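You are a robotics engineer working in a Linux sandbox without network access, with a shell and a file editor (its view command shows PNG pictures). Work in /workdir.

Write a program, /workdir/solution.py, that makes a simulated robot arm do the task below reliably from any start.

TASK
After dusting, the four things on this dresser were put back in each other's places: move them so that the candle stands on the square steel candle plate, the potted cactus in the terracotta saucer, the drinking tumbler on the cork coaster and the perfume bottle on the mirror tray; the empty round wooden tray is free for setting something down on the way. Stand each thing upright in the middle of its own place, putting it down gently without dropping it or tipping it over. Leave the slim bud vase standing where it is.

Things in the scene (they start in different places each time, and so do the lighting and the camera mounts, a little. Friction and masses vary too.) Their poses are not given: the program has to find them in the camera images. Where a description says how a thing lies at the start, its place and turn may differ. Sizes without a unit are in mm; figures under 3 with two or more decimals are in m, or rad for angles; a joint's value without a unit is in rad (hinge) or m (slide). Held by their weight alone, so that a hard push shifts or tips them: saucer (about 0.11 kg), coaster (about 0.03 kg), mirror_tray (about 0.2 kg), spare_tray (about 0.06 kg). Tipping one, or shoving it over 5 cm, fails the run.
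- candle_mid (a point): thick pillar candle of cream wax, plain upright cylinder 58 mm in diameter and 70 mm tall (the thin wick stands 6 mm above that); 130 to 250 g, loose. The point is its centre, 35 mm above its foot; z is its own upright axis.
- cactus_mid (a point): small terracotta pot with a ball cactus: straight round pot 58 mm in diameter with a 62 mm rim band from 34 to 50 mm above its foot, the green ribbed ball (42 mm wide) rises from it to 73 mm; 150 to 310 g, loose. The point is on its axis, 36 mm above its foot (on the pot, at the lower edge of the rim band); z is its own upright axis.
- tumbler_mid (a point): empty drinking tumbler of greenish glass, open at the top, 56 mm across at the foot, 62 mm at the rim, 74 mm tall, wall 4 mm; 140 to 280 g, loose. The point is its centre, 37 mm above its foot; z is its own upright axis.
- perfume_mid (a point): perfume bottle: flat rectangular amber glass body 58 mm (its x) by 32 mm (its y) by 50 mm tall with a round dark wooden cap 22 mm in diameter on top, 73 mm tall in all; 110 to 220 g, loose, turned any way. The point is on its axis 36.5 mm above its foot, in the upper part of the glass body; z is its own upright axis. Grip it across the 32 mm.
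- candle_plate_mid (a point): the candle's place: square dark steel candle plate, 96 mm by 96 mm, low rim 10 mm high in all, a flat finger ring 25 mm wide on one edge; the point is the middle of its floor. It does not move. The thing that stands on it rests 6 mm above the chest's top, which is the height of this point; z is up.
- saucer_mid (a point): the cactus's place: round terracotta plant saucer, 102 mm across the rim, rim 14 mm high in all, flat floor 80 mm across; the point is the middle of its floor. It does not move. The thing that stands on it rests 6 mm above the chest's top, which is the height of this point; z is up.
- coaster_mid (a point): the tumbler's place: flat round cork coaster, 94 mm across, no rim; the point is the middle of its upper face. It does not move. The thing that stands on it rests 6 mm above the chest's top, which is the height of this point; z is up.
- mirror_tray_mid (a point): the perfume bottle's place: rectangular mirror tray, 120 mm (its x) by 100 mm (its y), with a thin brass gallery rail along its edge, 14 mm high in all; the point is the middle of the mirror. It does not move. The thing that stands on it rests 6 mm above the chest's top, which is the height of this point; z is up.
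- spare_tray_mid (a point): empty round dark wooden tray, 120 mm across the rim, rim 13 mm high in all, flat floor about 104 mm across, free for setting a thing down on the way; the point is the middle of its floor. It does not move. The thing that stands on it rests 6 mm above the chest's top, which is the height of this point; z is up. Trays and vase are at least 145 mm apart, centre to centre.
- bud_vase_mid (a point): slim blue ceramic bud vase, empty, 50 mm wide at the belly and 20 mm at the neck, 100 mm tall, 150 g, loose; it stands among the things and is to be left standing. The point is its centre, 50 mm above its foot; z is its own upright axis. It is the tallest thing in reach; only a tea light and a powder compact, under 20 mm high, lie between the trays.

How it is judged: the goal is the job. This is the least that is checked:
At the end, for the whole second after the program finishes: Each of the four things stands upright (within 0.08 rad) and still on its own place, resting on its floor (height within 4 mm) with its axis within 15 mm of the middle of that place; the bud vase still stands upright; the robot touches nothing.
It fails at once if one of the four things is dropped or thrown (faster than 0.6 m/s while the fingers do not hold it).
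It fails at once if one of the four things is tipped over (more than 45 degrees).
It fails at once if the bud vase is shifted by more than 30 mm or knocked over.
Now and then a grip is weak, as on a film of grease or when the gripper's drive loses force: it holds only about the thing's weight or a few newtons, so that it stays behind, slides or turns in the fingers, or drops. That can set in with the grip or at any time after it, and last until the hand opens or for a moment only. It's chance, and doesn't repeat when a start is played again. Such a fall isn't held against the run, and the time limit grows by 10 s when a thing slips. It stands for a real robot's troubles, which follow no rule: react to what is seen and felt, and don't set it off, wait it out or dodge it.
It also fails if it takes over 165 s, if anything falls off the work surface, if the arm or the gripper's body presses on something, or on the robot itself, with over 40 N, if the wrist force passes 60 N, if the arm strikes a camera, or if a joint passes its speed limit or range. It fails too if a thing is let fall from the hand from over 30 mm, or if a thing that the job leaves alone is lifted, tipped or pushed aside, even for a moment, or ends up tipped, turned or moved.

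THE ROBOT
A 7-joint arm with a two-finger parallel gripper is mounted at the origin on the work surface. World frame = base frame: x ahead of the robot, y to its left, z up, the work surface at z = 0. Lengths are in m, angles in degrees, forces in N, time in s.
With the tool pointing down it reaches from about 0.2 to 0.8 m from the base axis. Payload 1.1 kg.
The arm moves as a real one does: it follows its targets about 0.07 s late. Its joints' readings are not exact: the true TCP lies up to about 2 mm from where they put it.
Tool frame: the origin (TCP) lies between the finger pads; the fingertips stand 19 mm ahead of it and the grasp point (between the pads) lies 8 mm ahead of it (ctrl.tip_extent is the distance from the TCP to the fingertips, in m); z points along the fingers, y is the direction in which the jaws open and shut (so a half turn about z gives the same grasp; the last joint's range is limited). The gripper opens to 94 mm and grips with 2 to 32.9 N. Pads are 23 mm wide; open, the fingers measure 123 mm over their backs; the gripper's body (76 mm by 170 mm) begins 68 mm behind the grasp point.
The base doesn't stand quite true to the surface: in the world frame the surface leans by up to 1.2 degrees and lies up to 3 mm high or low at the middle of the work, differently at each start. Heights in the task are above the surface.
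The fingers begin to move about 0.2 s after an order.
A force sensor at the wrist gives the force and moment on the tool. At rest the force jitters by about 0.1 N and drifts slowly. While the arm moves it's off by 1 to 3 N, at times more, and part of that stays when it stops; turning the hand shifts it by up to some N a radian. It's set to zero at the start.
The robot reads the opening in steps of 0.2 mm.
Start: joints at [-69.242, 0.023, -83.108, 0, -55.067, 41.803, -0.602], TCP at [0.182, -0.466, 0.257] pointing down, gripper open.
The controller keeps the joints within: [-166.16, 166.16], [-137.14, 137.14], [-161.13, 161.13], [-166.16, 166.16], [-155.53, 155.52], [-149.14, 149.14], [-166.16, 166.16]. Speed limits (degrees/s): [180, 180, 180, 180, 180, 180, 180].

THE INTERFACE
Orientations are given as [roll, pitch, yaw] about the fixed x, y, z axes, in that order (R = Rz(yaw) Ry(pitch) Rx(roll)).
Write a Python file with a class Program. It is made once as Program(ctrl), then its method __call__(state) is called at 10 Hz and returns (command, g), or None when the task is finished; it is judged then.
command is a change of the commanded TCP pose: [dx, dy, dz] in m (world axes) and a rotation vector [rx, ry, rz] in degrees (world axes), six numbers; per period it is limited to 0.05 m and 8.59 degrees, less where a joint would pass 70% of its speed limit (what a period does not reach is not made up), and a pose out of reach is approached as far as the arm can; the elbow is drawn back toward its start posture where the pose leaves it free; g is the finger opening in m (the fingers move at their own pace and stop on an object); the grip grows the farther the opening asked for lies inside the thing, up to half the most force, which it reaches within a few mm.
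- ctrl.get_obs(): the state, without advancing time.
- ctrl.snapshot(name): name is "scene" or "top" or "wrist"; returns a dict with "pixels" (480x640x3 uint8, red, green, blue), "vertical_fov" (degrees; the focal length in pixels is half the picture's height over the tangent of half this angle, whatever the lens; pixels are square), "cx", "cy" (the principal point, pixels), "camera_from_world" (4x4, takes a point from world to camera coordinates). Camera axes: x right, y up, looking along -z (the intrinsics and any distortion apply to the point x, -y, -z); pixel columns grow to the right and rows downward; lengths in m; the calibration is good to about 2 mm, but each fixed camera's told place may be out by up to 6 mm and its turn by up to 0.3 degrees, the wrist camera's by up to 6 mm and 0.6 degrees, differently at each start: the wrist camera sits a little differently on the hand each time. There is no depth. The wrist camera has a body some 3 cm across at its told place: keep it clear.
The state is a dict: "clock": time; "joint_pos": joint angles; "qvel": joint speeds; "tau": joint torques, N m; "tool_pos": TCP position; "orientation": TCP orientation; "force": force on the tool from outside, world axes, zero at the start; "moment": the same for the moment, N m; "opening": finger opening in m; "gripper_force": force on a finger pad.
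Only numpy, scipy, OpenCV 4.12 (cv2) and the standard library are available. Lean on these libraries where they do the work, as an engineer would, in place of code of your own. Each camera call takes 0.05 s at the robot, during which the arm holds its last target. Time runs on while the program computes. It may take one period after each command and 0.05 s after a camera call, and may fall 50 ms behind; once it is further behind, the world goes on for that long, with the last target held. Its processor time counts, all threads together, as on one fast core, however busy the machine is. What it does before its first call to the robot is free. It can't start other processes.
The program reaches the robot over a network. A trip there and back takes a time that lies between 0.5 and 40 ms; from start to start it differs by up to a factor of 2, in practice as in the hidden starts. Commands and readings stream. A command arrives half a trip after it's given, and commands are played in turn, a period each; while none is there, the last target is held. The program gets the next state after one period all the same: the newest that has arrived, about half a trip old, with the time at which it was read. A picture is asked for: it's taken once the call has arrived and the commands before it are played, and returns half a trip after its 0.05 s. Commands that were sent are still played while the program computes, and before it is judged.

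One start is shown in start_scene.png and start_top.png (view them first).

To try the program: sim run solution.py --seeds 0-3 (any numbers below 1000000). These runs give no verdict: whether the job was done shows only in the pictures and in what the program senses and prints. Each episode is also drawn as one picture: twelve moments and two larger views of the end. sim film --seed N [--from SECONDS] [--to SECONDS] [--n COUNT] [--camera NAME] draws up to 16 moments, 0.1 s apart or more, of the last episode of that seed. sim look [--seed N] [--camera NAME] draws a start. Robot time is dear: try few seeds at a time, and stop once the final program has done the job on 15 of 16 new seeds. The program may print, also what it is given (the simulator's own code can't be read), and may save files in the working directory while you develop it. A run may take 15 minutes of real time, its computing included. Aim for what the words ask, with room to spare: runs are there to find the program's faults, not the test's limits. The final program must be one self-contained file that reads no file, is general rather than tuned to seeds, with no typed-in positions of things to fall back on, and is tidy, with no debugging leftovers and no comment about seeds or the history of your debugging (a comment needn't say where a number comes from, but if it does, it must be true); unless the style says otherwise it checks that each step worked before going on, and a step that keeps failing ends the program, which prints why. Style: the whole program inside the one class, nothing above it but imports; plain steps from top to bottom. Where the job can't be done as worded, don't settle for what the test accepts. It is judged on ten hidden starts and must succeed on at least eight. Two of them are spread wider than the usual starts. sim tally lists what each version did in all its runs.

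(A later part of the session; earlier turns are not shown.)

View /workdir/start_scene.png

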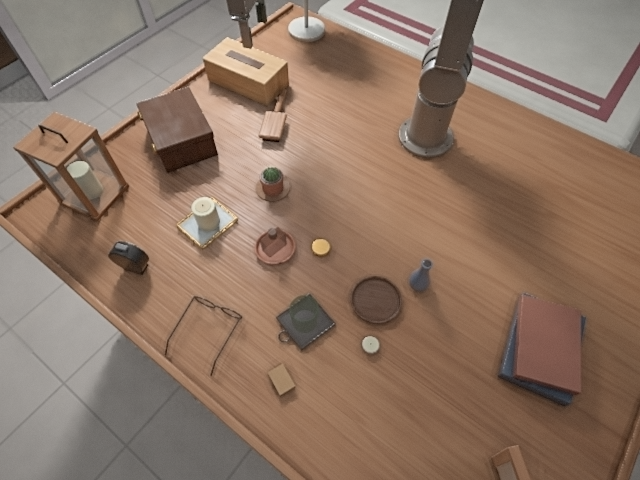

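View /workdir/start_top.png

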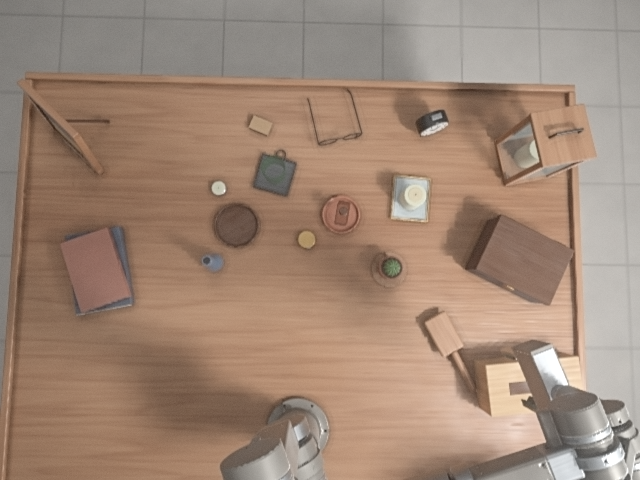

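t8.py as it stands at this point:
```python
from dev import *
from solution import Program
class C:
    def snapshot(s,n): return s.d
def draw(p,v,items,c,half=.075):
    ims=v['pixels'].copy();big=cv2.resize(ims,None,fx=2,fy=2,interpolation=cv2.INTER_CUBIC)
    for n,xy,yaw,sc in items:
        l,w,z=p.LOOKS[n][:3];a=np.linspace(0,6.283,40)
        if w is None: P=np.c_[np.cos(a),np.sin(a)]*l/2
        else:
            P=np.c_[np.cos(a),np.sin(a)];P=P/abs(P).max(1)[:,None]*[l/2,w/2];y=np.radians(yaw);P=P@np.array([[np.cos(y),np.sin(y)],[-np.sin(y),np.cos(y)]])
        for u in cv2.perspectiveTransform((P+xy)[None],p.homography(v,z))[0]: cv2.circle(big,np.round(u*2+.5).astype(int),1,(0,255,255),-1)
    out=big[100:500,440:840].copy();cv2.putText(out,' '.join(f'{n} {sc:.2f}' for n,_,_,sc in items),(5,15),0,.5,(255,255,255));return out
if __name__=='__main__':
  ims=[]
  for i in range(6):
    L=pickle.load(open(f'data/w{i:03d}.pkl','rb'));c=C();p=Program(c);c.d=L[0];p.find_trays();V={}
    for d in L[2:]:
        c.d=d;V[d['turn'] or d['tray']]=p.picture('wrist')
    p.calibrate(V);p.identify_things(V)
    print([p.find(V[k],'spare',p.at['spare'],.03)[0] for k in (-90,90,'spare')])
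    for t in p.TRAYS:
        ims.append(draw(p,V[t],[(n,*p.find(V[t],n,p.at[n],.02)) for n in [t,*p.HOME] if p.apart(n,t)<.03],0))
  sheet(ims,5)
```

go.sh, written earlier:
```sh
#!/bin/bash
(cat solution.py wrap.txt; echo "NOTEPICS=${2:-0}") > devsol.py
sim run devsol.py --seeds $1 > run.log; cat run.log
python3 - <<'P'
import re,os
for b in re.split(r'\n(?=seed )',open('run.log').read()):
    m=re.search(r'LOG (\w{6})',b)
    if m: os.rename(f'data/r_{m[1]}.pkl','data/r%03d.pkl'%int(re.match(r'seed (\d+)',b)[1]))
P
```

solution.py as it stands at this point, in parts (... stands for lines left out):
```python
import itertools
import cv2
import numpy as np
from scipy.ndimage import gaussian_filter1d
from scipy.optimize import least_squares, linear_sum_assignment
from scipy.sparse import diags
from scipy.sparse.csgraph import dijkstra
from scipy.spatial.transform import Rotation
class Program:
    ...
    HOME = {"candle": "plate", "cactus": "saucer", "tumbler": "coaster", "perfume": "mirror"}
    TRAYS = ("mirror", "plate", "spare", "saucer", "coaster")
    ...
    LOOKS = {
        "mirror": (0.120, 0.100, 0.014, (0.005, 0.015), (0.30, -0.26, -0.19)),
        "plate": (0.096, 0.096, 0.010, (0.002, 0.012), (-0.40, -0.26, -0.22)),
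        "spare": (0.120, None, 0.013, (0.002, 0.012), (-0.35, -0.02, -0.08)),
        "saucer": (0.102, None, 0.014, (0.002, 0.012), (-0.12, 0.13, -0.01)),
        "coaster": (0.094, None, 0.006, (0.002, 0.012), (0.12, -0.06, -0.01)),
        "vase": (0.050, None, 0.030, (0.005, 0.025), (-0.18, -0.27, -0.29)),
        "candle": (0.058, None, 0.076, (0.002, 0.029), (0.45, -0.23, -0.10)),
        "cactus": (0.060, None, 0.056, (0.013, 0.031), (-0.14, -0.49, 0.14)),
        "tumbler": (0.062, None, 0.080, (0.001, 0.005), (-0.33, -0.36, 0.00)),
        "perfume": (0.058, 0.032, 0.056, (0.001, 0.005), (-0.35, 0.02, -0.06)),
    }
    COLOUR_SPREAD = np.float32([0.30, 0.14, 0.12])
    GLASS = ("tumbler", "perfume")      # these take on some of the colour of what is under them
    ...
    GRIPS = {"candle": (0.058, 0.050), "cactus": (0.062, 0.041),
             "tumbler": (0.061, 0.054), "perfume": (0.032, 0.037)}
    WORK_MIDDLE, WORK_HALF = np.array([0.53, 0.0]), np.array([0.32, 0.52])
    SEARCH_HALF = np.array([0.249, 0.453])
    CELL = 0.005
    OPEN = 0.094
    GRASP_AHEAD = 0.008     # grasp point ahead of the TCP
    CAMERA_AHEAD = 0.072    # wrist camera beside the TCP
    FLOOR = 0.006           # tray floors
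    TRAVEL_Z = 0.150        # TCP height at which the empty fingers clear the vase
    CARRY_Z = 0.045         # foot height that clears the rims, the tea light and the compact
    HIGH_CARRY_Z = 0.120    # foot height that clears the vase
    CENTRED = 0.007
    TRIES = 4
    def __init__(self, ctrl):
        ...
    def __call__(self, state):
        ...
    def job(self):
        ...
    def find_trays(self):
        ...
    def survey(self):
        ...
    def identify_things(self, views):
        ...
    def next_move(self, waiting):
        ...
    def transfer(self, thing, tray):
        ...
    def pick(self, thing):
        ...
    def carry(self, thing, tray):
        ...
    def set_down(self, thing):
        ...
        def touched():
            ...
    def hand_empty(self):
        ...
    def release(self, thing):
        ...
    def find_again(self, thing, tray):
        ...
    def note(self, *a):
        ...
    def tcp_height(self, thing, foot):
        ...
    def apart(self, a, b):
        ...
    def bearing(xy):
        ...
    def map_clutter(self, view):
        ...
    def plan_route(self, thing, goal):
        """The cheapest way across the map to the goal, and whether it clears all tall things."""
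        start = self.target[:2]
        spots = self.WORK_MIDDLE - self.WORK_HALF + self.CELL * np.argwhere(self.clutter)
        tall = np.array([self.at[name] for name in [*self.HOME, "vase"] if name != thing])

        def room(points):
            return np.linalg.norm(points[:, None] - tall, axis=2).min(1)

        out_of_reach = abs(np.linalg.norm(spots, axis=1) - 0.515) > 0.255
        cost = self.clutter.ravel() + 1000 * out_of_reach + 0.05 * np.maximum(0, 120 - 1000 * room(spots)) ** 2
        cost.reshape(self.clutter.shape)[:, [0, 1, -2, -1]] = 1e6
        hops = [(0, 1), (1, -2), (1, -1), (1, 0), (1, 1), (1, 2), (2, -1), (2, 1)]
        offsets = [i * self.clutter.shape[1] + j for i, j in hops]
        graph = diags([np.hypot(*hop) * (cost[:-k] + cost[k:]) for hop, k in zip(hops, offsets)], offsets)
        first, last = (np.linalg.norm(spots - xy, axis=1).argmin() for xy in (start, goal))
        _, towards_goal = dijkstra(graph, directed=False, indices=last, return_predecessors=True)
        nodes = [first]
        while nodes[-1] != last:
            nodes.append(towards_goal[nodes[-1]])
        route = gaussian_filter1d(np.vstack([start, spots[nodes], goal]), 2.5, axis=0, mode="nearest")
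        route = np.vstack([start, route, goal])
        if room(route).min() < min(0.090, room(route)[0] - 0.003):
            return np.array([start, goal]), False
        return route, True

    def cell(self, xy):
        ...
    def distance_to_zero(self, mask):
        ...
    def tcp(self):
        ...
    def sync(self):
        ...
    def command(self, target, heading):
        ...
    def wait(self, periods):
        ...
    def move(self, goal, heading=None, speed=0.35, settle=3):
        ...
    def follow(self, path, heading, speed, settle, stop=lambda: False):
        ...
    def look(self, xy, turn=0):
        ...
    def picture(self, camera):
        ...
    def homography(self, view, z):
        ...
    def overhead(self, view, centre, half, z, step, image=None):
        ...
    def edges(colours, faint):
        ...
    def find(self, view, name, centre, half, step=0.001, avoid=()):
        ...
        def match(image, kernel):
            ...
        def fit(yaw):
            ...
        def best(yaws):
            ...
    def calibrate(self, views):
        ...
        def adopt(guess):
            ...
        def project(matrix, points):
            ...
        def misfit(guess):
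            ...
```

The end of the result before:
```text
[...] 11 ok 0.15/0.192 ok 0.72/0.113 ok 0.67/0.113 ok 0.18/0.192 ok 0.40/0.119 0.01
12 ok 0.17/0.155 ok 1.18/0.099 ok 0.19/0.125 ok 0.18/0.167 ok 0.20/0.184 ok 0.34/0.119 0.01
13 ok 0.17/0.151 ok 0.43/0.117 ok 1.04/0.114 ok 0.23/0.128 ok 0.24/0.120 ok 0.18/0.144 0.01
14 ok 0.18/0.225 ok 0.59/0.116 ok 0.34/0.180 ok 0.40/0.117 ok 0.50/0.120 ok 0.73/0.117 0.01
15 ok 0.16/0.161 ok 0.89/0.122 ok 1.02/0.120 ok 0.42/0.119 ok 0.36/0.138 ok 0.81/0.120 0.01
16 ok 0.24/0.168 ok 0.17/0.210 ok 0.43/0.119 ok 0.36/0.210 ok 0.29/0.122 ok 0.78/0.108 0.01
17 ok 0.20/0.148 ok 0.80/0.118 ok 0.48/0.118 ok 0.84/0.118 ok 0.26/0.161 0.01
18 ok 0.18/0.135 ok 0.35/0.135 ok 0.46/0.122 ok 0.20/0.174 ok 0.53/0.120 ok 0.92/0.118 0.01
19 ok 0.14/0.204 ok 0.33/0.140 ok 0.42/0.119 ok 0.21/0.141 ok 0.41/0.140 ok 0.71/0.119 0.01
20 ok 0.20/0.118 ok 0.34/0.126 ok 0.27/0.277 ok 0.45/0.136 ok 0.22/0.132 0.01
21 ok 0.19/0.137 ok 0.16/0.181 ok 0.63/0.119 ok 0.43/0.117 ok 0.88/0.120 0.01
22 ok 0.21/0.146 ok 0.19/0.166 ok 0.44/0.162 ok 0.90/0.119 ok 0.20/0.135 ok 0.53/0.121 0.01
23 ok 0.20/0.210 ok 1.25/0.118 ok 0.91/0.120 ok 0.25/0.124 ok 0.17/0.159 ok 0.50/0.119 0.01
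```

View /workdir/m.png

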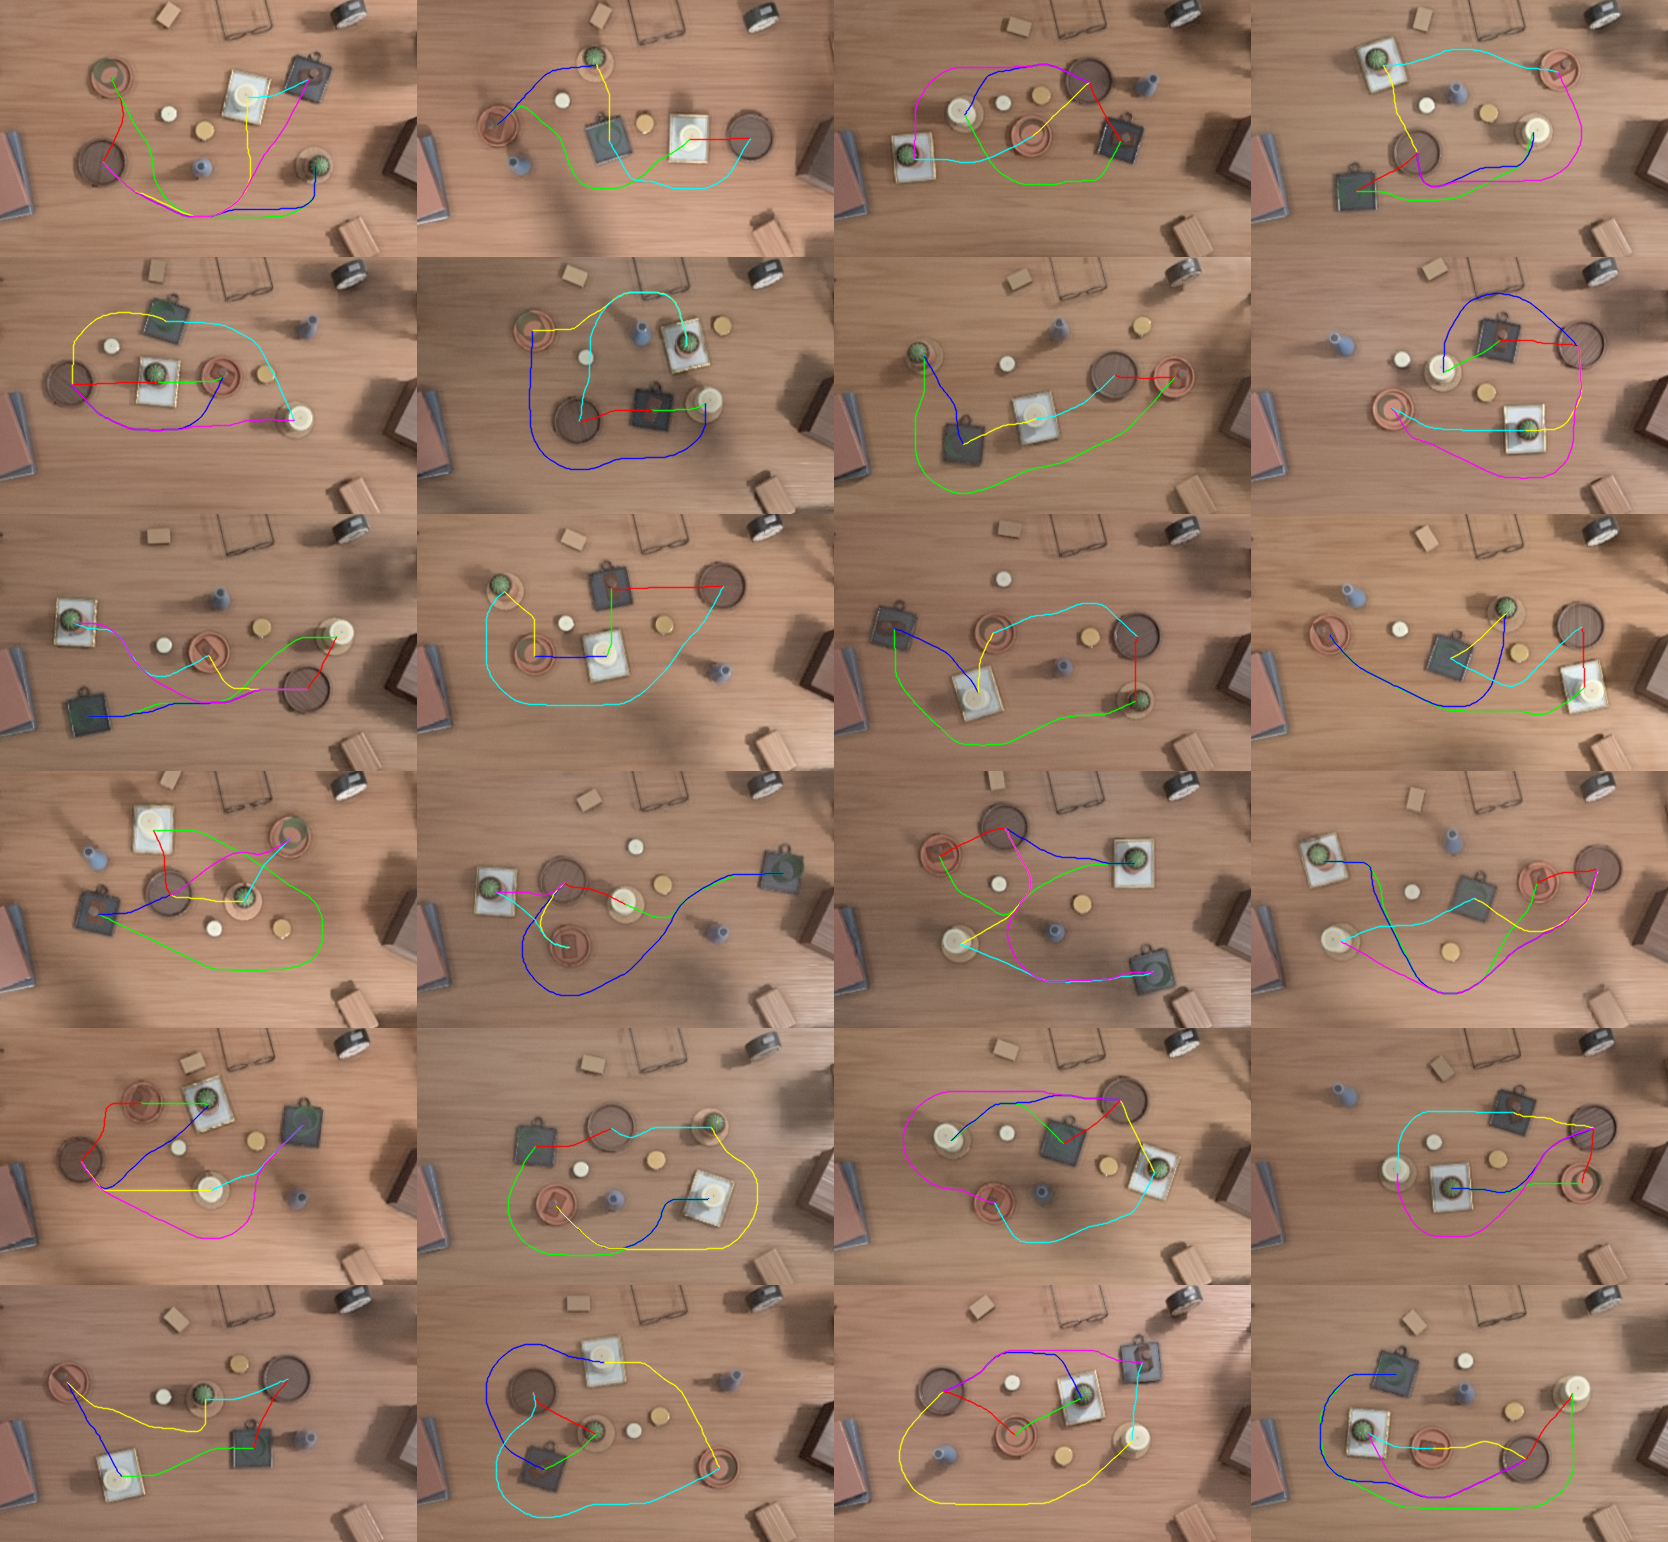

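```bash
cd /workdir; sed -i 's/np.maximum(0, 120 - 1000/np.maximum(0, 112 - 1000/' solution.py; ./go.sh 2-7 | cut -c1-130 | grep -v "stands on"
```

```text
seed 2: ran (82.96 s, 1.18 s of it while the program computed)
  peaks (forces smoothed over 0.04 s; joint_speed as a share of its limit): {'wrist_N': 5.81, 'joint_speed': 0.56}
  printed:
       17.4 gripped perfume open 0.031878 gf 16.4 F [-0.3 -0.5  0.1] err [-0.  -0.3  0.1]
       18.4 lifted perfume open 0.024947999999999998 gf 0.0 F [0.  0.  0.3] err [0.9 0.1 1.7]
    21.3 s: the perfume is 167 mm from the middle of the spare tray.
       24.6 gripped perfume open 0.031878 gf 16.4 F [-0.3 -0.5  0.9] err [-0.1 -0.3  0.1]
       25.6 lifted perfume open 0.031878 gf 16.4 F [-0.1 -0.3 -1.1] err [0.9 0.1 1.6]
       27.6 carried perfume True open 0.031878 gf 16.4 F [ 0.1 -0.2 -1.5] err [-0.3 -1.2  2.3]
       30.2 down perfume -0.4 open 0.031878 gf 16.4 F [-0.6  0.2  2.4] err [0.2 0.  0. ]
    32.2 s: the perfume is 1 mm from the middle of the spare tray.
       35.4 gripped candle open 0.057617999999999996 gf 16.4 F [-0.4  0.4  0.4] err [-0.2 -0.4  0.1]
       36.4 lifted candle open 0.057617999999999996 gf 16.4 F [-0.4  0.2 -1.6] err [0.4 0.4 1.6]
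       41.1 carried candle True open 0.057617999999999996 gf 16.4 F [-0.   0.2 -1.6] err [-1.1 -3.   0.6]
       43.6 down candle 0.8 open 0.057617999999999996 gf 16.5 F [-1.   0.8  5.7] err [ 0.5 -0.4  0. ]
    45.6 s: the candle is 1 mm from the middle of the plate tray.
       48.6 gripped tumbler open 0.060786 gf 16.4 F [0.  0.5 1.3] err [-0.1 -0.7  0.2]
       49.6 lifted tumbler open 0.060786 gf 16.5 F [ 0.4  0.  -2.2] err [0.7 0.5 1.6]
       51.4 carried tumbler True open 0.060786 gf 16.5 F [-0.1  0.6 -2.7] err [-0.1  0.8  0.7]
       54.0 down tumbler -0.3 open 0.060786 gf 16.4 F [-1.1  0.3  2.6] err [ 0.3 -0.8 -0. ]
    56.0 s: the tumbler is 2 mm from the middle of the coaster tray.
       58.8 gripped cactus open 0.061577999999999994 gf 16.4 F [-0.8  0.9  0.3] err [-0.2 -0.5  0.1]
       59.8 lifted cactus open 0.061577999999999994 gf 16.4 F [-0.3  0.3 -1.5] err [0.2 0.3 1.6]
       62.7 carried cactus True open 0.061577999999999994 gf 16.5 F [-0.   0.1 -1.9] err [ 0.3 -1.2  0.6]
       65.2 down cactus 0.4 open 0.061577999999999994 gf 16.4 F [-1.1  0.8  4.2] err [ 0.2 -0.2 -0. ]
    67.2 s: the cactus is 4 mm from the middle of the saucer tray.
       70.4 gripped perfume open 0.031878 gf 16.4 F [-0.2  0.3  2.1] err [ 0.3 -0.3  0.1]
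       71.4 lifted perfume open 0.031878 gf 16.4 F [-0.5  0.2 -1.6] err [0.8 0.4 1.7]
       76.9 carried perfume True open 0.031878 gf 16.4 F [-0.4  0.4 -1.8] err [ 0.1 -0.1  0.7]
       79.4 down perfume 0.3 open 0.031878 gf 16.4 F [-0.8 -0.2  3.3] err [ 0.3 -0.5 -0. ]
    81.4 s: the perfume is 1 mm from the middle of the mirror tray.
    All four things are in their places at 81.4 s.
    LOG b944c5 [-0.1 -5.1 -1.1] [  5.7  14.8 999.9  -3.5]
seed 3: ran (91.37 s, 1.12 s of it while the program computed)
  peaks (forces smoothed over 0.04 s; joint_speed as a share of its limit): {'wrist_N': 8.52, 'joint_speed': 0.46}
  printed:
       16.6 gripped tumbler open 0.060984 gf 16.4 F [-0.7 -0.6  0.5] err [ 0.1 -0.6  0.3]
       17.6 lifted tumbler open 0.060984 gf 16.5 F [-0.3 -0.1 -2.1] err [ 0.7 -0.3  1.6]
       20.0 carried tumbler True open 0.060984 gf 16.5 F [-0.3  0.2 -1.9] err [-0.6 -1.3  0.2]
       22.4 down tumbler 1.1 open 0.060984 gf 16.4 F [-1.1 -0.1  3.4] err [ 0.3 -0.3 -0. ]
    24.4 s: the tumbler is 1 mm from the middle of the spare tray.
       27.6 gripped candle open 0.057617999999999996 gf 16.4 F [-0.7  0.   0.8] err [ 0.1 -0.3  0.2]
       28.6 lifted candle open 0.057617999999999996 gf 16.4 F [ 0.  -0.  -2.3] err [0.9 0.3 1.6]
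       33.3 carried candle True open 0.057617999999999996 gf 16.4 F [-0.4  0.2 -1.9] err [-0.2 -0.   0.8]
       36.1 down candle -2.0 open 0.057617999999999996 gf 16.4 F [-1.3 -0.1  4. ] err [ 0.6 -0.6 -0. ]
    38.1 s: the candle is 1 mm from the middle of the plate tray.
       41.0 gripped tumbler open 0.060786 gf 16.4 F [-1.2 -0.2  1.1] err [-0.1 -0.1  0.3]
       42.0 lifted tumbler open 0.060786 gf 16.5 F [-0.2 -0.2 -1.5] err [0.6 0.4 1.6]
       45.8 carried tumbler True open 0.060786 gf 16.5 F [-0.1 -0.3 -1.9] err [ 0.  -1.4  0.4]
       48.2 down tumbler 1.5 open 0.060786 gf 16.3 F [-2.2  0.3  5.1] err [ 0.2 -0.3 -0. ]
    50.2 s: the tumbler is 3 mm from the middle of the coaster tray.
       53.8 gripped cactus open 0.061577999999999994 gf 16.4 F [-1.  -0.2  0.4] err [ 0.1 -0.6  0.1]
       54.8 lifted cactus open 0.061577999999999994 gf 16.4 F [-0.4 -0.2 -2.8] err [ 0.5 -0.2  1.7]
       57.1 carried cactus True open 0.061577999999999994 gf 16.4 F [-0.1 -0.1 -2.7] err [1.  0.5 3.2]
       59.6 down cactus 0.5 open 0.061577999999999994 gf 16.4 F [-2.4 -0.1  4.7] err [ 0.2 -0.4  0. ]
    61.6 s: the cactus is 3 mm from the middle of the spare tray.
       65.3 gripped perfume open 0.031878 gf 16.4 F [-0.4 -0.3  1.1] err [ 0.2 -0.4  0. ]
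       66.3 lifted perfume open 0.031878 gf 16.4 F [-0.4 -0.2 -2.4] err [0.8 0.2 1.7]
       70.6 carried perfume True open 0.031878 gf 16.4 F [-0.3 -0.1 -2.2] err [-0.1 -0.2  0.8]
       73.5 down perfume -2.0 open 0.031878 gf 16.4 F [-1.5 -0.6  4.3] err [ 0.5 -0.3 -0. ]
    75.6 s: the perfume is 1 mm from the middle of the mirror tray.
       78.6 gripped cactus open 0.061577999999999994 gf 16.5 F [-0.8 -0.  -1. ] err [ 0.3 -0.8  0.2]
       79.6 lifted cactus open 0.061577999999999994 gf 16.4 F [-0.4 -0.4 -2.3] err [ 0.6 -0.4  1.6]
       85.5 carried cactus True open 0.061577999999999994 gf 16.5 F [-0.4 -0.1 -2.2] err [ 0.5 -0.1  0.1]
       88.0 down cactus 1.8 open 0.061577999999999994 gf 16.4 F [-3.5  0.7  7.5] err [ 0.4 -0.5 -0. ]
    90.0 s: the cactus is 4 mm from the middle of the saucer tray.
    All four things are in their places at 90.0 s.
    LOG f0bb9a [ 0.1 -0.2  1. ] [ 17.8  10.5 999.8  -8.8]
seed 4: ran (88.95 s, 1.19 s of it while the program computed)
  peaks (forces smoothed over 0.04 s; joint_speed as a share of its limit): {'wrist_N': 6.71, 'joint_speed': 0.53}
  printed:
       16.3 gripped cactus open 0.061577999999999994 gf 16.4 F [0.7 0.2 0.4] err [-0.  -0.7  0.1]
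       17.3 lifted cactus open 0.061577999999999994 gf 16.5 F [ 1.  -0.1 -2.6] err [ 0.9 -0.8  1.7]
       19.5 carried cactus True open 0.061577999999999994 gf 16.5 F [ 1.2  0.1 -2.5] err [-0.1  0.4  0.5]
       22.0 down cactus 0.5 open 0.061577999999999994 gf 16.5 F [ 0.4 -0.5  1.8] err [ 0.1 -0.3  0. ]
    24.0 s: the cactus is 2 mm from the middle of the spare tray.
       27.5 gripped perfume open 0.031878 gf 16.4 F [1.4 0.7 0.7] err [-0.2 -0.9  0.1]
       28.5 lifted perfume open 0.031878 gf 16.4 F [ 1.3  0.1 -1.5] err [ 0.6 -1.2  1.6]
       30.4 carried perfume True open 0.031878 gf 16.4 F [ 1.1  0.8 -2.8] err [-0.2 -1.1  1.9]
       32.9 down perfume 0.5 open 0.031878 gf 16.4 F [-0.  -0.   3.2] err [ 0.3 -0.3  0. ]
    34.9 s: the perfume is 2 mm from the middle of the mirror tray.
       38.2 gripped cactus open 0.061577999999999994 gf 16.4 F [0.5 0.4 0.4] err [-0.  -0.2  0.1]
       39.2 lifted cactus open 0.061577999999999994 gf 16.5 F [ 1.1  0.3 -2.3] err [ 0.6 -0.1  1.7]
       43.6 carried cactus True open 0.061577999999999994 gf 16.5 F [ 0.8  0.  -2.6] err [ 0.3 -0.8  0.3]
       46.2 down cactus -0.4 open 0.061577999999999994 gf 16.4 F [-0.3  0.4  2.3] err [ 0.2 -0.9  0. ]
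    48.2 s: the cactus is 4 mm from the middle of the saucer tray.
       51.3 gripped tumbler open 0.06118199999999999 gf 16.4 F [1.4 0.5 0.3] err [ 0.1 -0.1  0.1]
       52.3 lifted tumbler open 0.06118199999999999 gf 16.5 F [ 1.1 -0.1 -1.5] err [ 0.6 -0.5  1.7]
       55.5 carried tumbler True open 0.06118199999999999 gf 16.5 F [ 1.3  0.1 -1.8] err [-0.4  0.2  1.8]
       57.8 down tumbler 2.4 open 0.06118199999999999 gf 16.4 F [ 0.8 -0.5  3.7] err [ 0.6 -0.1 -0. ]
    59.7 s: the tumbler is 1 mm from the middle of the spare tray.
       63.5 gripped candle open 0.057617999999999996 gf 16.4 F [ 0.1  0.1 -0. ] err [-0.2 -0.8  0.2]
       64.5 lifted candle open 0.057617999999999996 gf 16.4 F [ 1.1 -0.1 -1.3] err [ 0.3 -1.3  1.6]
       68.5 carried candle True open 0.057617999999999996 gf 16.4 F [ 0.9 -0.1 -1.4] err [0.2 0.5 0.6]
       71.5 down candle -2.6 open 0.057617999999999996 gf 16.4 F [ 0.  -0.6  4.8] err [ 0.6 -0.2 -0. ]
    73.5 s: the candle is 1 mm from the middle of the plate tray.
       76.6 gripped tumbler open 0.060984 gf 16.4 F [ 1.2 -0.1  0.5] err [-0.4  0.3  0.2]
       77.6 lifted tumbler open 0.060984 gf 16.5 F [ 1.1 -0.1 -1.4] err [ 0.7 -0.5  1.7]
       83.1 carried tumbler True open 0.060984 gf 16.5 F [ 0.4  0.  -1.8] err [-0.1 -1.   0.8]
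       85.6 down tumbler 0.9 open 0.060984 gf 16.3 F [-0.3  1.6  6.3] err [ 0.5 -0.6 -0. ]
    87.6 s: the tumbler is 2 mm from the middle of the coaster tray.
    All four things are in their places at 87.6 s.
    LOG d8674d [ 0.   2.4 -1.5] [-5.0e-01 -4.8e+00  1.0e+03 -0.0e+00]
seed 5: ran (78.89 s, 1.18 s of it while the program computed)
  peaks (forces smoothed over 0.04 s; joint_speed as a share of its limit): {'wrist_N': 6.1, 'joint_speed': 0.5}
  printed:
       16.9 gripped perfume open 0.032076 gf 16.3 F [-0.3 -0.5  0.4] err [-0.2 -1.2  0.1]
       17.9 lifted perfume open 0.032076 gf 16.3 F [-0.1 -0.7 -2.4] err [ 0.7 -0.5  1.6]
       19.9 carried perfume True open 0.032076 gf 16.3 F [ 0.3 -0.7 -2. ] err [-2.   0.   0.5]
       22.5 down perfume -0.1 open 0.032076 gf 16.3 F [-1.2 -0.9  6. ] err [ 0.3 -0.  -0. ]
    24.5 s: the perfume is 1 mm from the middle of the spare tray.
       27.8 gripped candle open 0.057617999999999996 gf 16.4 F [-0.8 -0.1  0.9] err [ 0.  -0.4  0.1]
       28.8 lifted candle open 0.057617999999999996 gf 16.4 F [-0.6 -0.4 -1.1] err [ 0.9 -0.   1.6]
       30.3 carried candle True open 0.057617999999999996 gf 16.4 F [-0.  -0.4 -1.2] err [0.2 0.7 0.9]
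       32.8 down candle 0.1 open 0.057617999999999996 gf 16.5 F [-1.  -0.5  3.7] err [ 0.2 -0.6 -0. ]
    34.8 s: the candle is 1 mm from the middle of the plate tray.
       38.2 gripped tumbler open 0.059399999999999994 gf 16.4 F [-0.6 -1.3  1.3] err [ 0.2 -0.3  0.2]
       39.2 lifted tumbler open 0.059399999999999994 gf 16.5 F [-0.2 -0.9 -1.2] err [0.2 0.7 1.7]
       46.1 carried tumbler True open 0.059399999999999994 gf 16.5 F [-0.6 -0.3 -1.4] err [-0.1 -0.7  0.6]
       48.7 down tumbler -0.5 open 0.059399999999999994 gf 16.4 F [-1.6 -1.1  3.4] err [ 0.1 -0.7  0. ]
    50.7 s: the tumbler is 4 mm from the middle of the coaster tray.
       53.8 gripped cactus open 0.061577999999999994 gf 16.5 F [-0.9 -0.5  0.7] err [ 0.2 -0.1  0.1]
       54.8 lifted cactus open 0.061577999999999994 gf 16.4 F [-0.4 -0.6 -3.1] err [0.9 0.5 1.7]
       59.1 carried cactus True open 0.061577999999999994 gf 16.5 F [-0.2 -0.8 -2.6] err [-0.3  0.5  0.4]
       61.7 down cactus 0.1 open 0.061577999999999994 gf 16.5 F [-1.7 -1.1  0.9] err [ 0.2  0.2 -0. ]
    63.7 s: the cactus is 4 mm from the middle of the saucer tray.
       66.7 gripped perfume open 0.031878 gf 16.4 F [-0.1 -0.8 -1.2] err [ 0.3 -0.7  0.2]
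       67.7 lifted perfume open 0.031878 gf 16.4 F [-0.2 -0.5 -1.5] err [0.3 0.7 1.5]
       72.8 carried perfume True open 0.031878 gf 16.4 F [-0.4 -0.6 -1.9] err [ 0.1 -1.4  2. ]
       75.3 down perfume 1.3 open 0.031878 gf 16.4 F [-1.4 -0.1  6. ] err [ 0.6 -0.6 -0. ]
    77.3 s: the perfume is 1 mm from the middle of the mirror tray.
    All four things are in their places at 77.3 s.
    LOG 65c0e7 [ 0.9  1.3 -0.7] [ -7.9  17.7 999.8   3.9]
seed 6: ran (77.86 s, 1.16 s of it while the program computed)
  peaks (forces smoothed over 0.04 s; joint_speed as a share of its limit): {'wrist_N': 6.36, 'joint_speed': 0.57}
  printed:
       17.4 gripped perfume open 0.031878 gf 16.4 F [-1.2 -0.3  0.1] err [ 0.2 -0.4  0. ]
       18.4 lifted perfume open 0.031878 gf 16.4 F [-1.4 -0.1 -1.7] err [ 0.6 -0.6  1.7]
       20.0 carried perfume True open 0.031878 gf 16.4 F [-0.7  0.  -1.4] err [ 1.4 -1.   4.8]
       22.7 down perfume -0.4 open 0.031878 gf 16.4 F [-2.2  0.6  5.6] err [ 0.8 -0.9 -0. ]
    24.7 s: the perfume is 2 mm from the middle of the spare tray.
       28.4 gripped cactus open 0.061577999999999994 gf 16.5 F [-1.8 -0.3  0.7] err [-0.  -0.2  0.1]
       29.4 lifted cactus open 0.061577999999999994 gf 16.5 F [-1.5 -0.1 -2.4] err [0.2 0.5 1.7]
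       38.1 carried cactus True open 0.061577999999999994 gf 16.5 F [-0.5 -0.  -2.4] err [ 0.1 -0.8  0.6]
       40.4 down cactus 2.1 open 0.061577999999999994 gf 16.4 F [-1.9  1.1  1.8] err [ 0.  -0.7  0. ]
    42.4 s: the cactus is 3 mm from the middle of the saucer tray.
       46.2 gripped tumbler open 0.060786 gf 16.4 F [-1.3 -0.5  0.4] err [ 0.2 -0.   0.3]
       47.2 lifted tumbler open 0.060786 gf 16.5 F [-1.1 -0.6 -2.9] err [0.3 0.6 1.5]
       49.5 carried tumbler True open 0.060786 gf 16.5 F [-1.5 -0.4 -2.7] err [ 0.3 -1.2  2.5]
       52.2 down tumbler -1.0 open 0.060786 gf 16.4 F [-1.8 -0.6  0.6] err [ 0.4 -0.5 -0. ]
    54.2 s: the tumbler is 2 mm from the middle of the coaster tray.
       57.2 gripped candle open 0.057617999999999996 gf 16.4 F [-1.1  0.2 -1. ] err [ 0.3 -0.7  0.2]
       58.2 lifted candle open 0.057617999999999996 gf 16.4 F [-0.9  0.3 -1. ] err [ 0.6 -0.1  1.6]
       60.1 carried candle True open 0.057617999999999996 gf 16.4 F [-0.7  0.1 -1.2] err [-2.1 -0.   0.3]
       62.8 down candle -0.1 open 0.057617999999999996 gf 16.4 F [-1.9 -0.7  5.5] err [ 0.5 -0.4 -0. ]
    64.8 s: the candle is 1 mm from the middle of the plate tray.
       68.4 gripped perfume open 0.031878 gf 16.4 F [-1.   0.1  1. ] err [ 0.2 -0.7  0.1]
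       69.4 lifted perfume open 0.031878 gf 16.4 F [-0.7 -0.2 -2.3] err [ 0.7 -0.5  1.7]
       71.7 carried perfume True open 0.031878 gf 16.4 F [-0.9  0.  -2.4] err [-2.3  0.9  0.5]
       74.3 down perfume 0.0 open 0.031878 gf 16.4 F [-2.   0.1  6.5] err [ 0.7 -0.4 -0. ]
    76.3 s: the perfume is 1 mm from the middle of the mirror tray.
    All four things are in their places at 76.3 s.
    LOG 0f694e [ 1.6 -1.7  7.5] [-12.    6.3 999.9   6.9]
seed 7: ran (71.07 s, 1.16 s of it while the program computed)
  peaks (forces smoothed over 0.04 s; joint_speed as a share of its limit): {'wrist_N': 8.33, 'joint_speed': 0.54}
  printed:
       16.9 gripped perfume open 0.031878 gf 16.4 F [-0.7 -0.   0.5] err [ 0.3 -0.4  0. ]
       17.9 lifted perfume open 0.031878 gf 16.4 F [-0.7  0.4 -1.7] err [0.8 0.3 1.7]
       19.9 carried perfume True open 0.031878 gf 16.4 F [-0.4  0.5 -1.5] err [-0.2 -1.6  0.4]
       22.5 down perfume -0.5 open 0.031878 gf 16.4 F [-0.6  0.2  1.7] err [ 0.3 -0.4 -0. ]
    24.5 s: the perfume is 1 mm from the middle of the spare tray.
       27.7 gripped candle open 0.057617999999999996 gf 16.4 F [-0.6  0.5  0.2] err [-0.3 -0.3  0. ]
       28.7 lifted candle open 0.057617999999999996 gf 16.5 F [-0.6  0.6 -2.4] err [0.6 0.4 1.6]
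       30.4 carried candle True open 0.057617999999999996 gf 16.4 F [-0.6  0.3 -2.1] err [ 0.4 -1.5  0.2]
       33.1 down candle -0.8 open 0.057617999999999996 gf 16.5 F [-1.4  0.2  2.5] err [ 0.6 -0.2 -0. ]
    35.1 s: the candle is 1 mm from the middle of the plate tray.
       38.2 gripped tumbler open 0.059003999999999994 gf 16.4 F [-1.1  0.6  0.8] err [ 0.2 -0.3  0.3]
       39.2 lifted tumbler open 0.059003999999999994 gf 16.5 F [-0.4  0.2 -2. ] err [0.4 0.2 1.6]
       40.8 carried tumbler True open 0.059003999999999994 gf 16.5 F [-0.4  0.2 -2.4] err [ 0.6 -1.5  0.4]
       43.5 down tumbler -0.6 open 0.059003999999999994 gf 16.3 F [-3.1  0.8  6.3] err [ 0.3 -0.2  0. ]
    45.5 s: the tumbler is 5 mm from the middle of the coaster tray.
       48.6 gripped cactus open 0.061577999999999994 gf 16.5 F [-0.2  0.4 -0.3] err [ 0.3 -0.1  0.1]
       49.6 lifted cactus open 0.061577999999999994 gf 16.5 F [-0.3  0.1 -2.2] err [1.1 0.6 1.6]
       52.9 carried cactus True open 0.061577999999999994 gf 16.5 F [-0.8  0.4 -2.7] err [ 0.2 -0.1  0.7]
       55.4 down cactus 0.7 open 0.061577999999999994 gf 16.4 F [-2.2 -1.2  5.6] err [ 0.3 -0.6  0. ]
    57.4 s: the cactus is 3 mm from the middle of the saucer tray.
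       61.2 gripped perfume open 0.031878 gf 16.4 F [-0.1 -0.1  1.2] err [ 0.3 -0.4 -0. ]
       62.2 lifted perfume open 0.031878 gf 16.4 F [-0.1  0.2 -1.3] err [0.9 0.2 1.7]
       65.1 carried perfume True open 0.031878 gf 16.4 F [ 0.  -0.  -1.3] err [0.5 0.8 1.1]
       67.5 down perfume 1.7 open 0.031878 gf 16.4 F [-1.9  0.2  8.1] err [ 0.5 -0.9 -0. ]
    69.5 s: the perfume is 1 mm from the middle of the mirror tray.
    All four things are in their places at 69.5 s.
    LOG 7a7e45 [-1.8  0.7  3.7] [ 13.2  13.7 999.8  -6.5]
seed 2 drawn, picture: /workdir/pics/film_39_2.png
seed 3 drawn, picture: /workdir/pics/film_39_3.png
seed 4 drawn, picture: /workdir/pics/film_39_4.png
seed 5 drawn, picture: /workdir/pics/film_39_5.png
seed 6 drawn, picture: /workdir/pics/film_39_6.png
seed 7 drawn, picture: /workdir/pics/film_39_7.png
6 run
```

View /workdir/pics/film_39_2.png

```bash
cd /workdir; cat > t10.py <<'E'
from t8 import *
import sys
ims=[]
for i in map(int,sys.argv[1:]):
    R=pickle.load(open(f'data/r{i:03d}.pkl','rb'));c=C();p=Program(c);p.mount=R['mount'];p.surface=R['surface']
    for d in R['P'][8:]:
        if d['camera']!='wrist' or 'note' in d: continue
        c.d=d;v=p.picture('wrist');a=np.radians(d['heading']);xy=d['tcp'][:2]+.072*np.array([np.cos(a),np.sin(a)])
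        th=max(((n,*p.find(v,n,xy,.04)) for n in p.HOME),key=lambda t:t[3]);t=min(p.TRAYS,key=lambda t:np.linalg.norm(R['at'][t]-xy))
        tr=(t,*p.find(v,t,R['at'][t],.015));ims.append(draw(p,v,[tr,th],0)[:,40:])
        print(i,th[0],t,np.round((th[1]-xy)*1e3,1),np.round((tr[1]-xy)*1e3,1))
sheet(ims,6)
E
python3 t10.py 2 3 5 7
```

View /workdir/m.png

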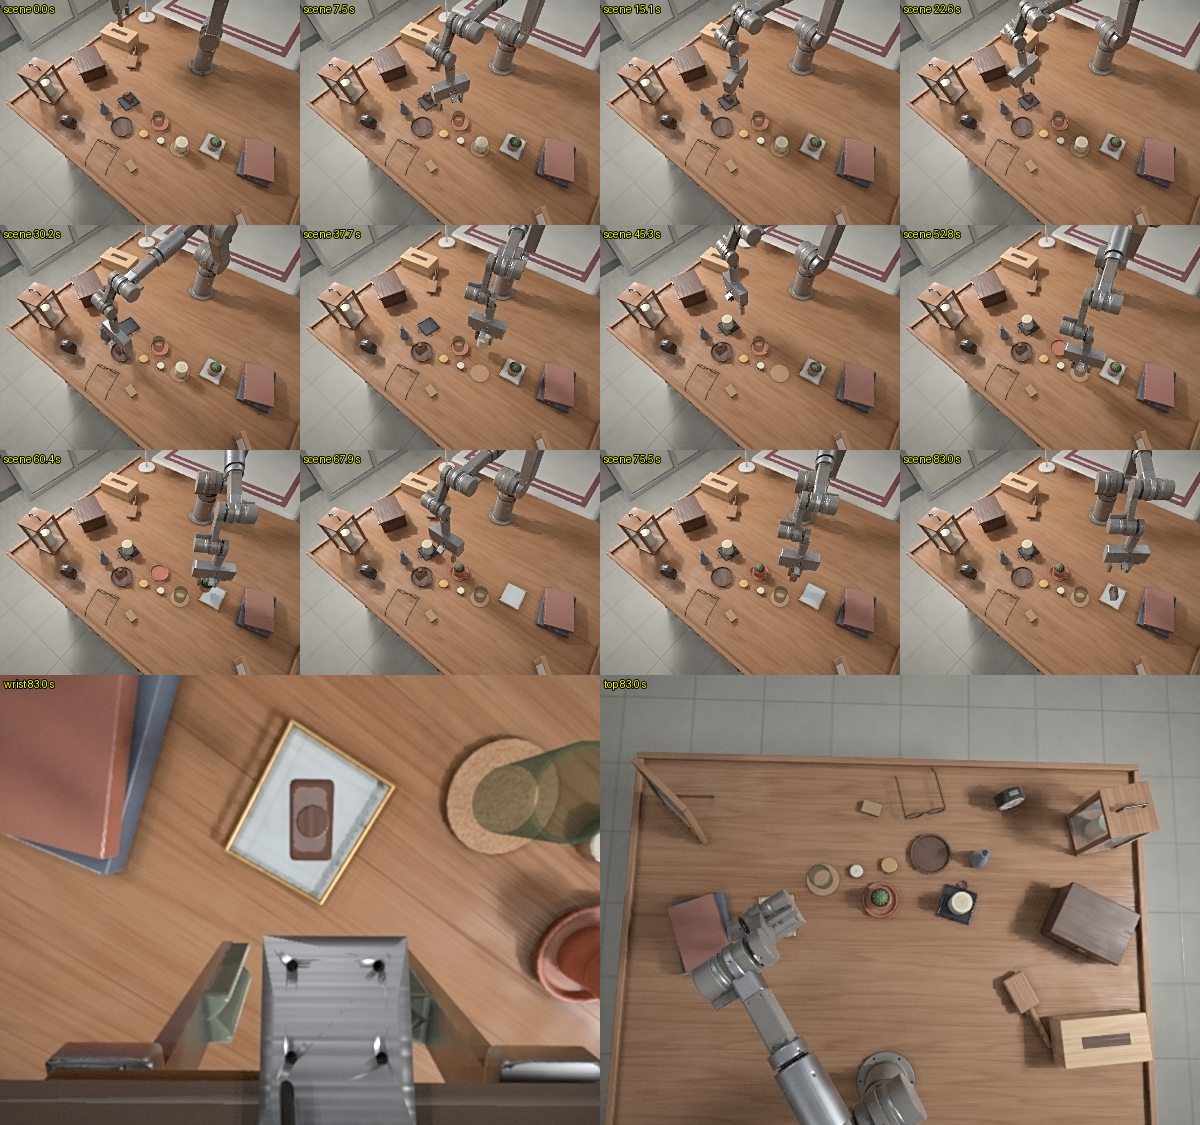

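```text
2 perfume plate [-1.  0.] [-1.8 -0.9]
2 perfume spare [-2. -1.] [-1.3  0.3]
2 candle plate [ 0. -2.] [-1.6 -1.3]
2 tumbler coaster [ 0. -2.] [-0.1 -0. ]
2 cactus saucer [-1. -3.] [-1.2  0.7]
2 perfume mirror [ 0. -2.] [-0.8 -0.5]
3 tumbler spare [ 0. -3.] [-0.9 -1.8]
3 candle plate [-1. -2.] [-1.  -0.5]
3 tumbler coaster [-1. -2.] [-1.6  0.6]
3 cactus spare [2. 1.] [-1.2 -0. ]
3 perfume mirror [-3. -2.] [-1.4 -0.3]
3 cactus saucer [-5. -2.] [-1.9  0.7]
5 perfume spare [-2. -1.] [-1.1 -1.1]
5 candle plate [-1.  0.] [-1.2  0.6]
5 tumbler coaster [-2. -2.] [-1.4  1.9]
5 cactus saucer [-1. -2.] [-1.4  2. ]
5 perfume mirror [ 0. -2.] [-1.5 -0.6]
7 perfume spare [-3. -1.] [-1.  -0.5]
7 candle plate [-1. -1.] [-1.6 -1. ]
7 tumbler coaster [-2. -2.] [-1.2  2.9]
7 cactus saucer [ 0. -4.] [-1.1 -0.4]
7 perfume mirror [-2.  0.] [-1.3  0.6]
```

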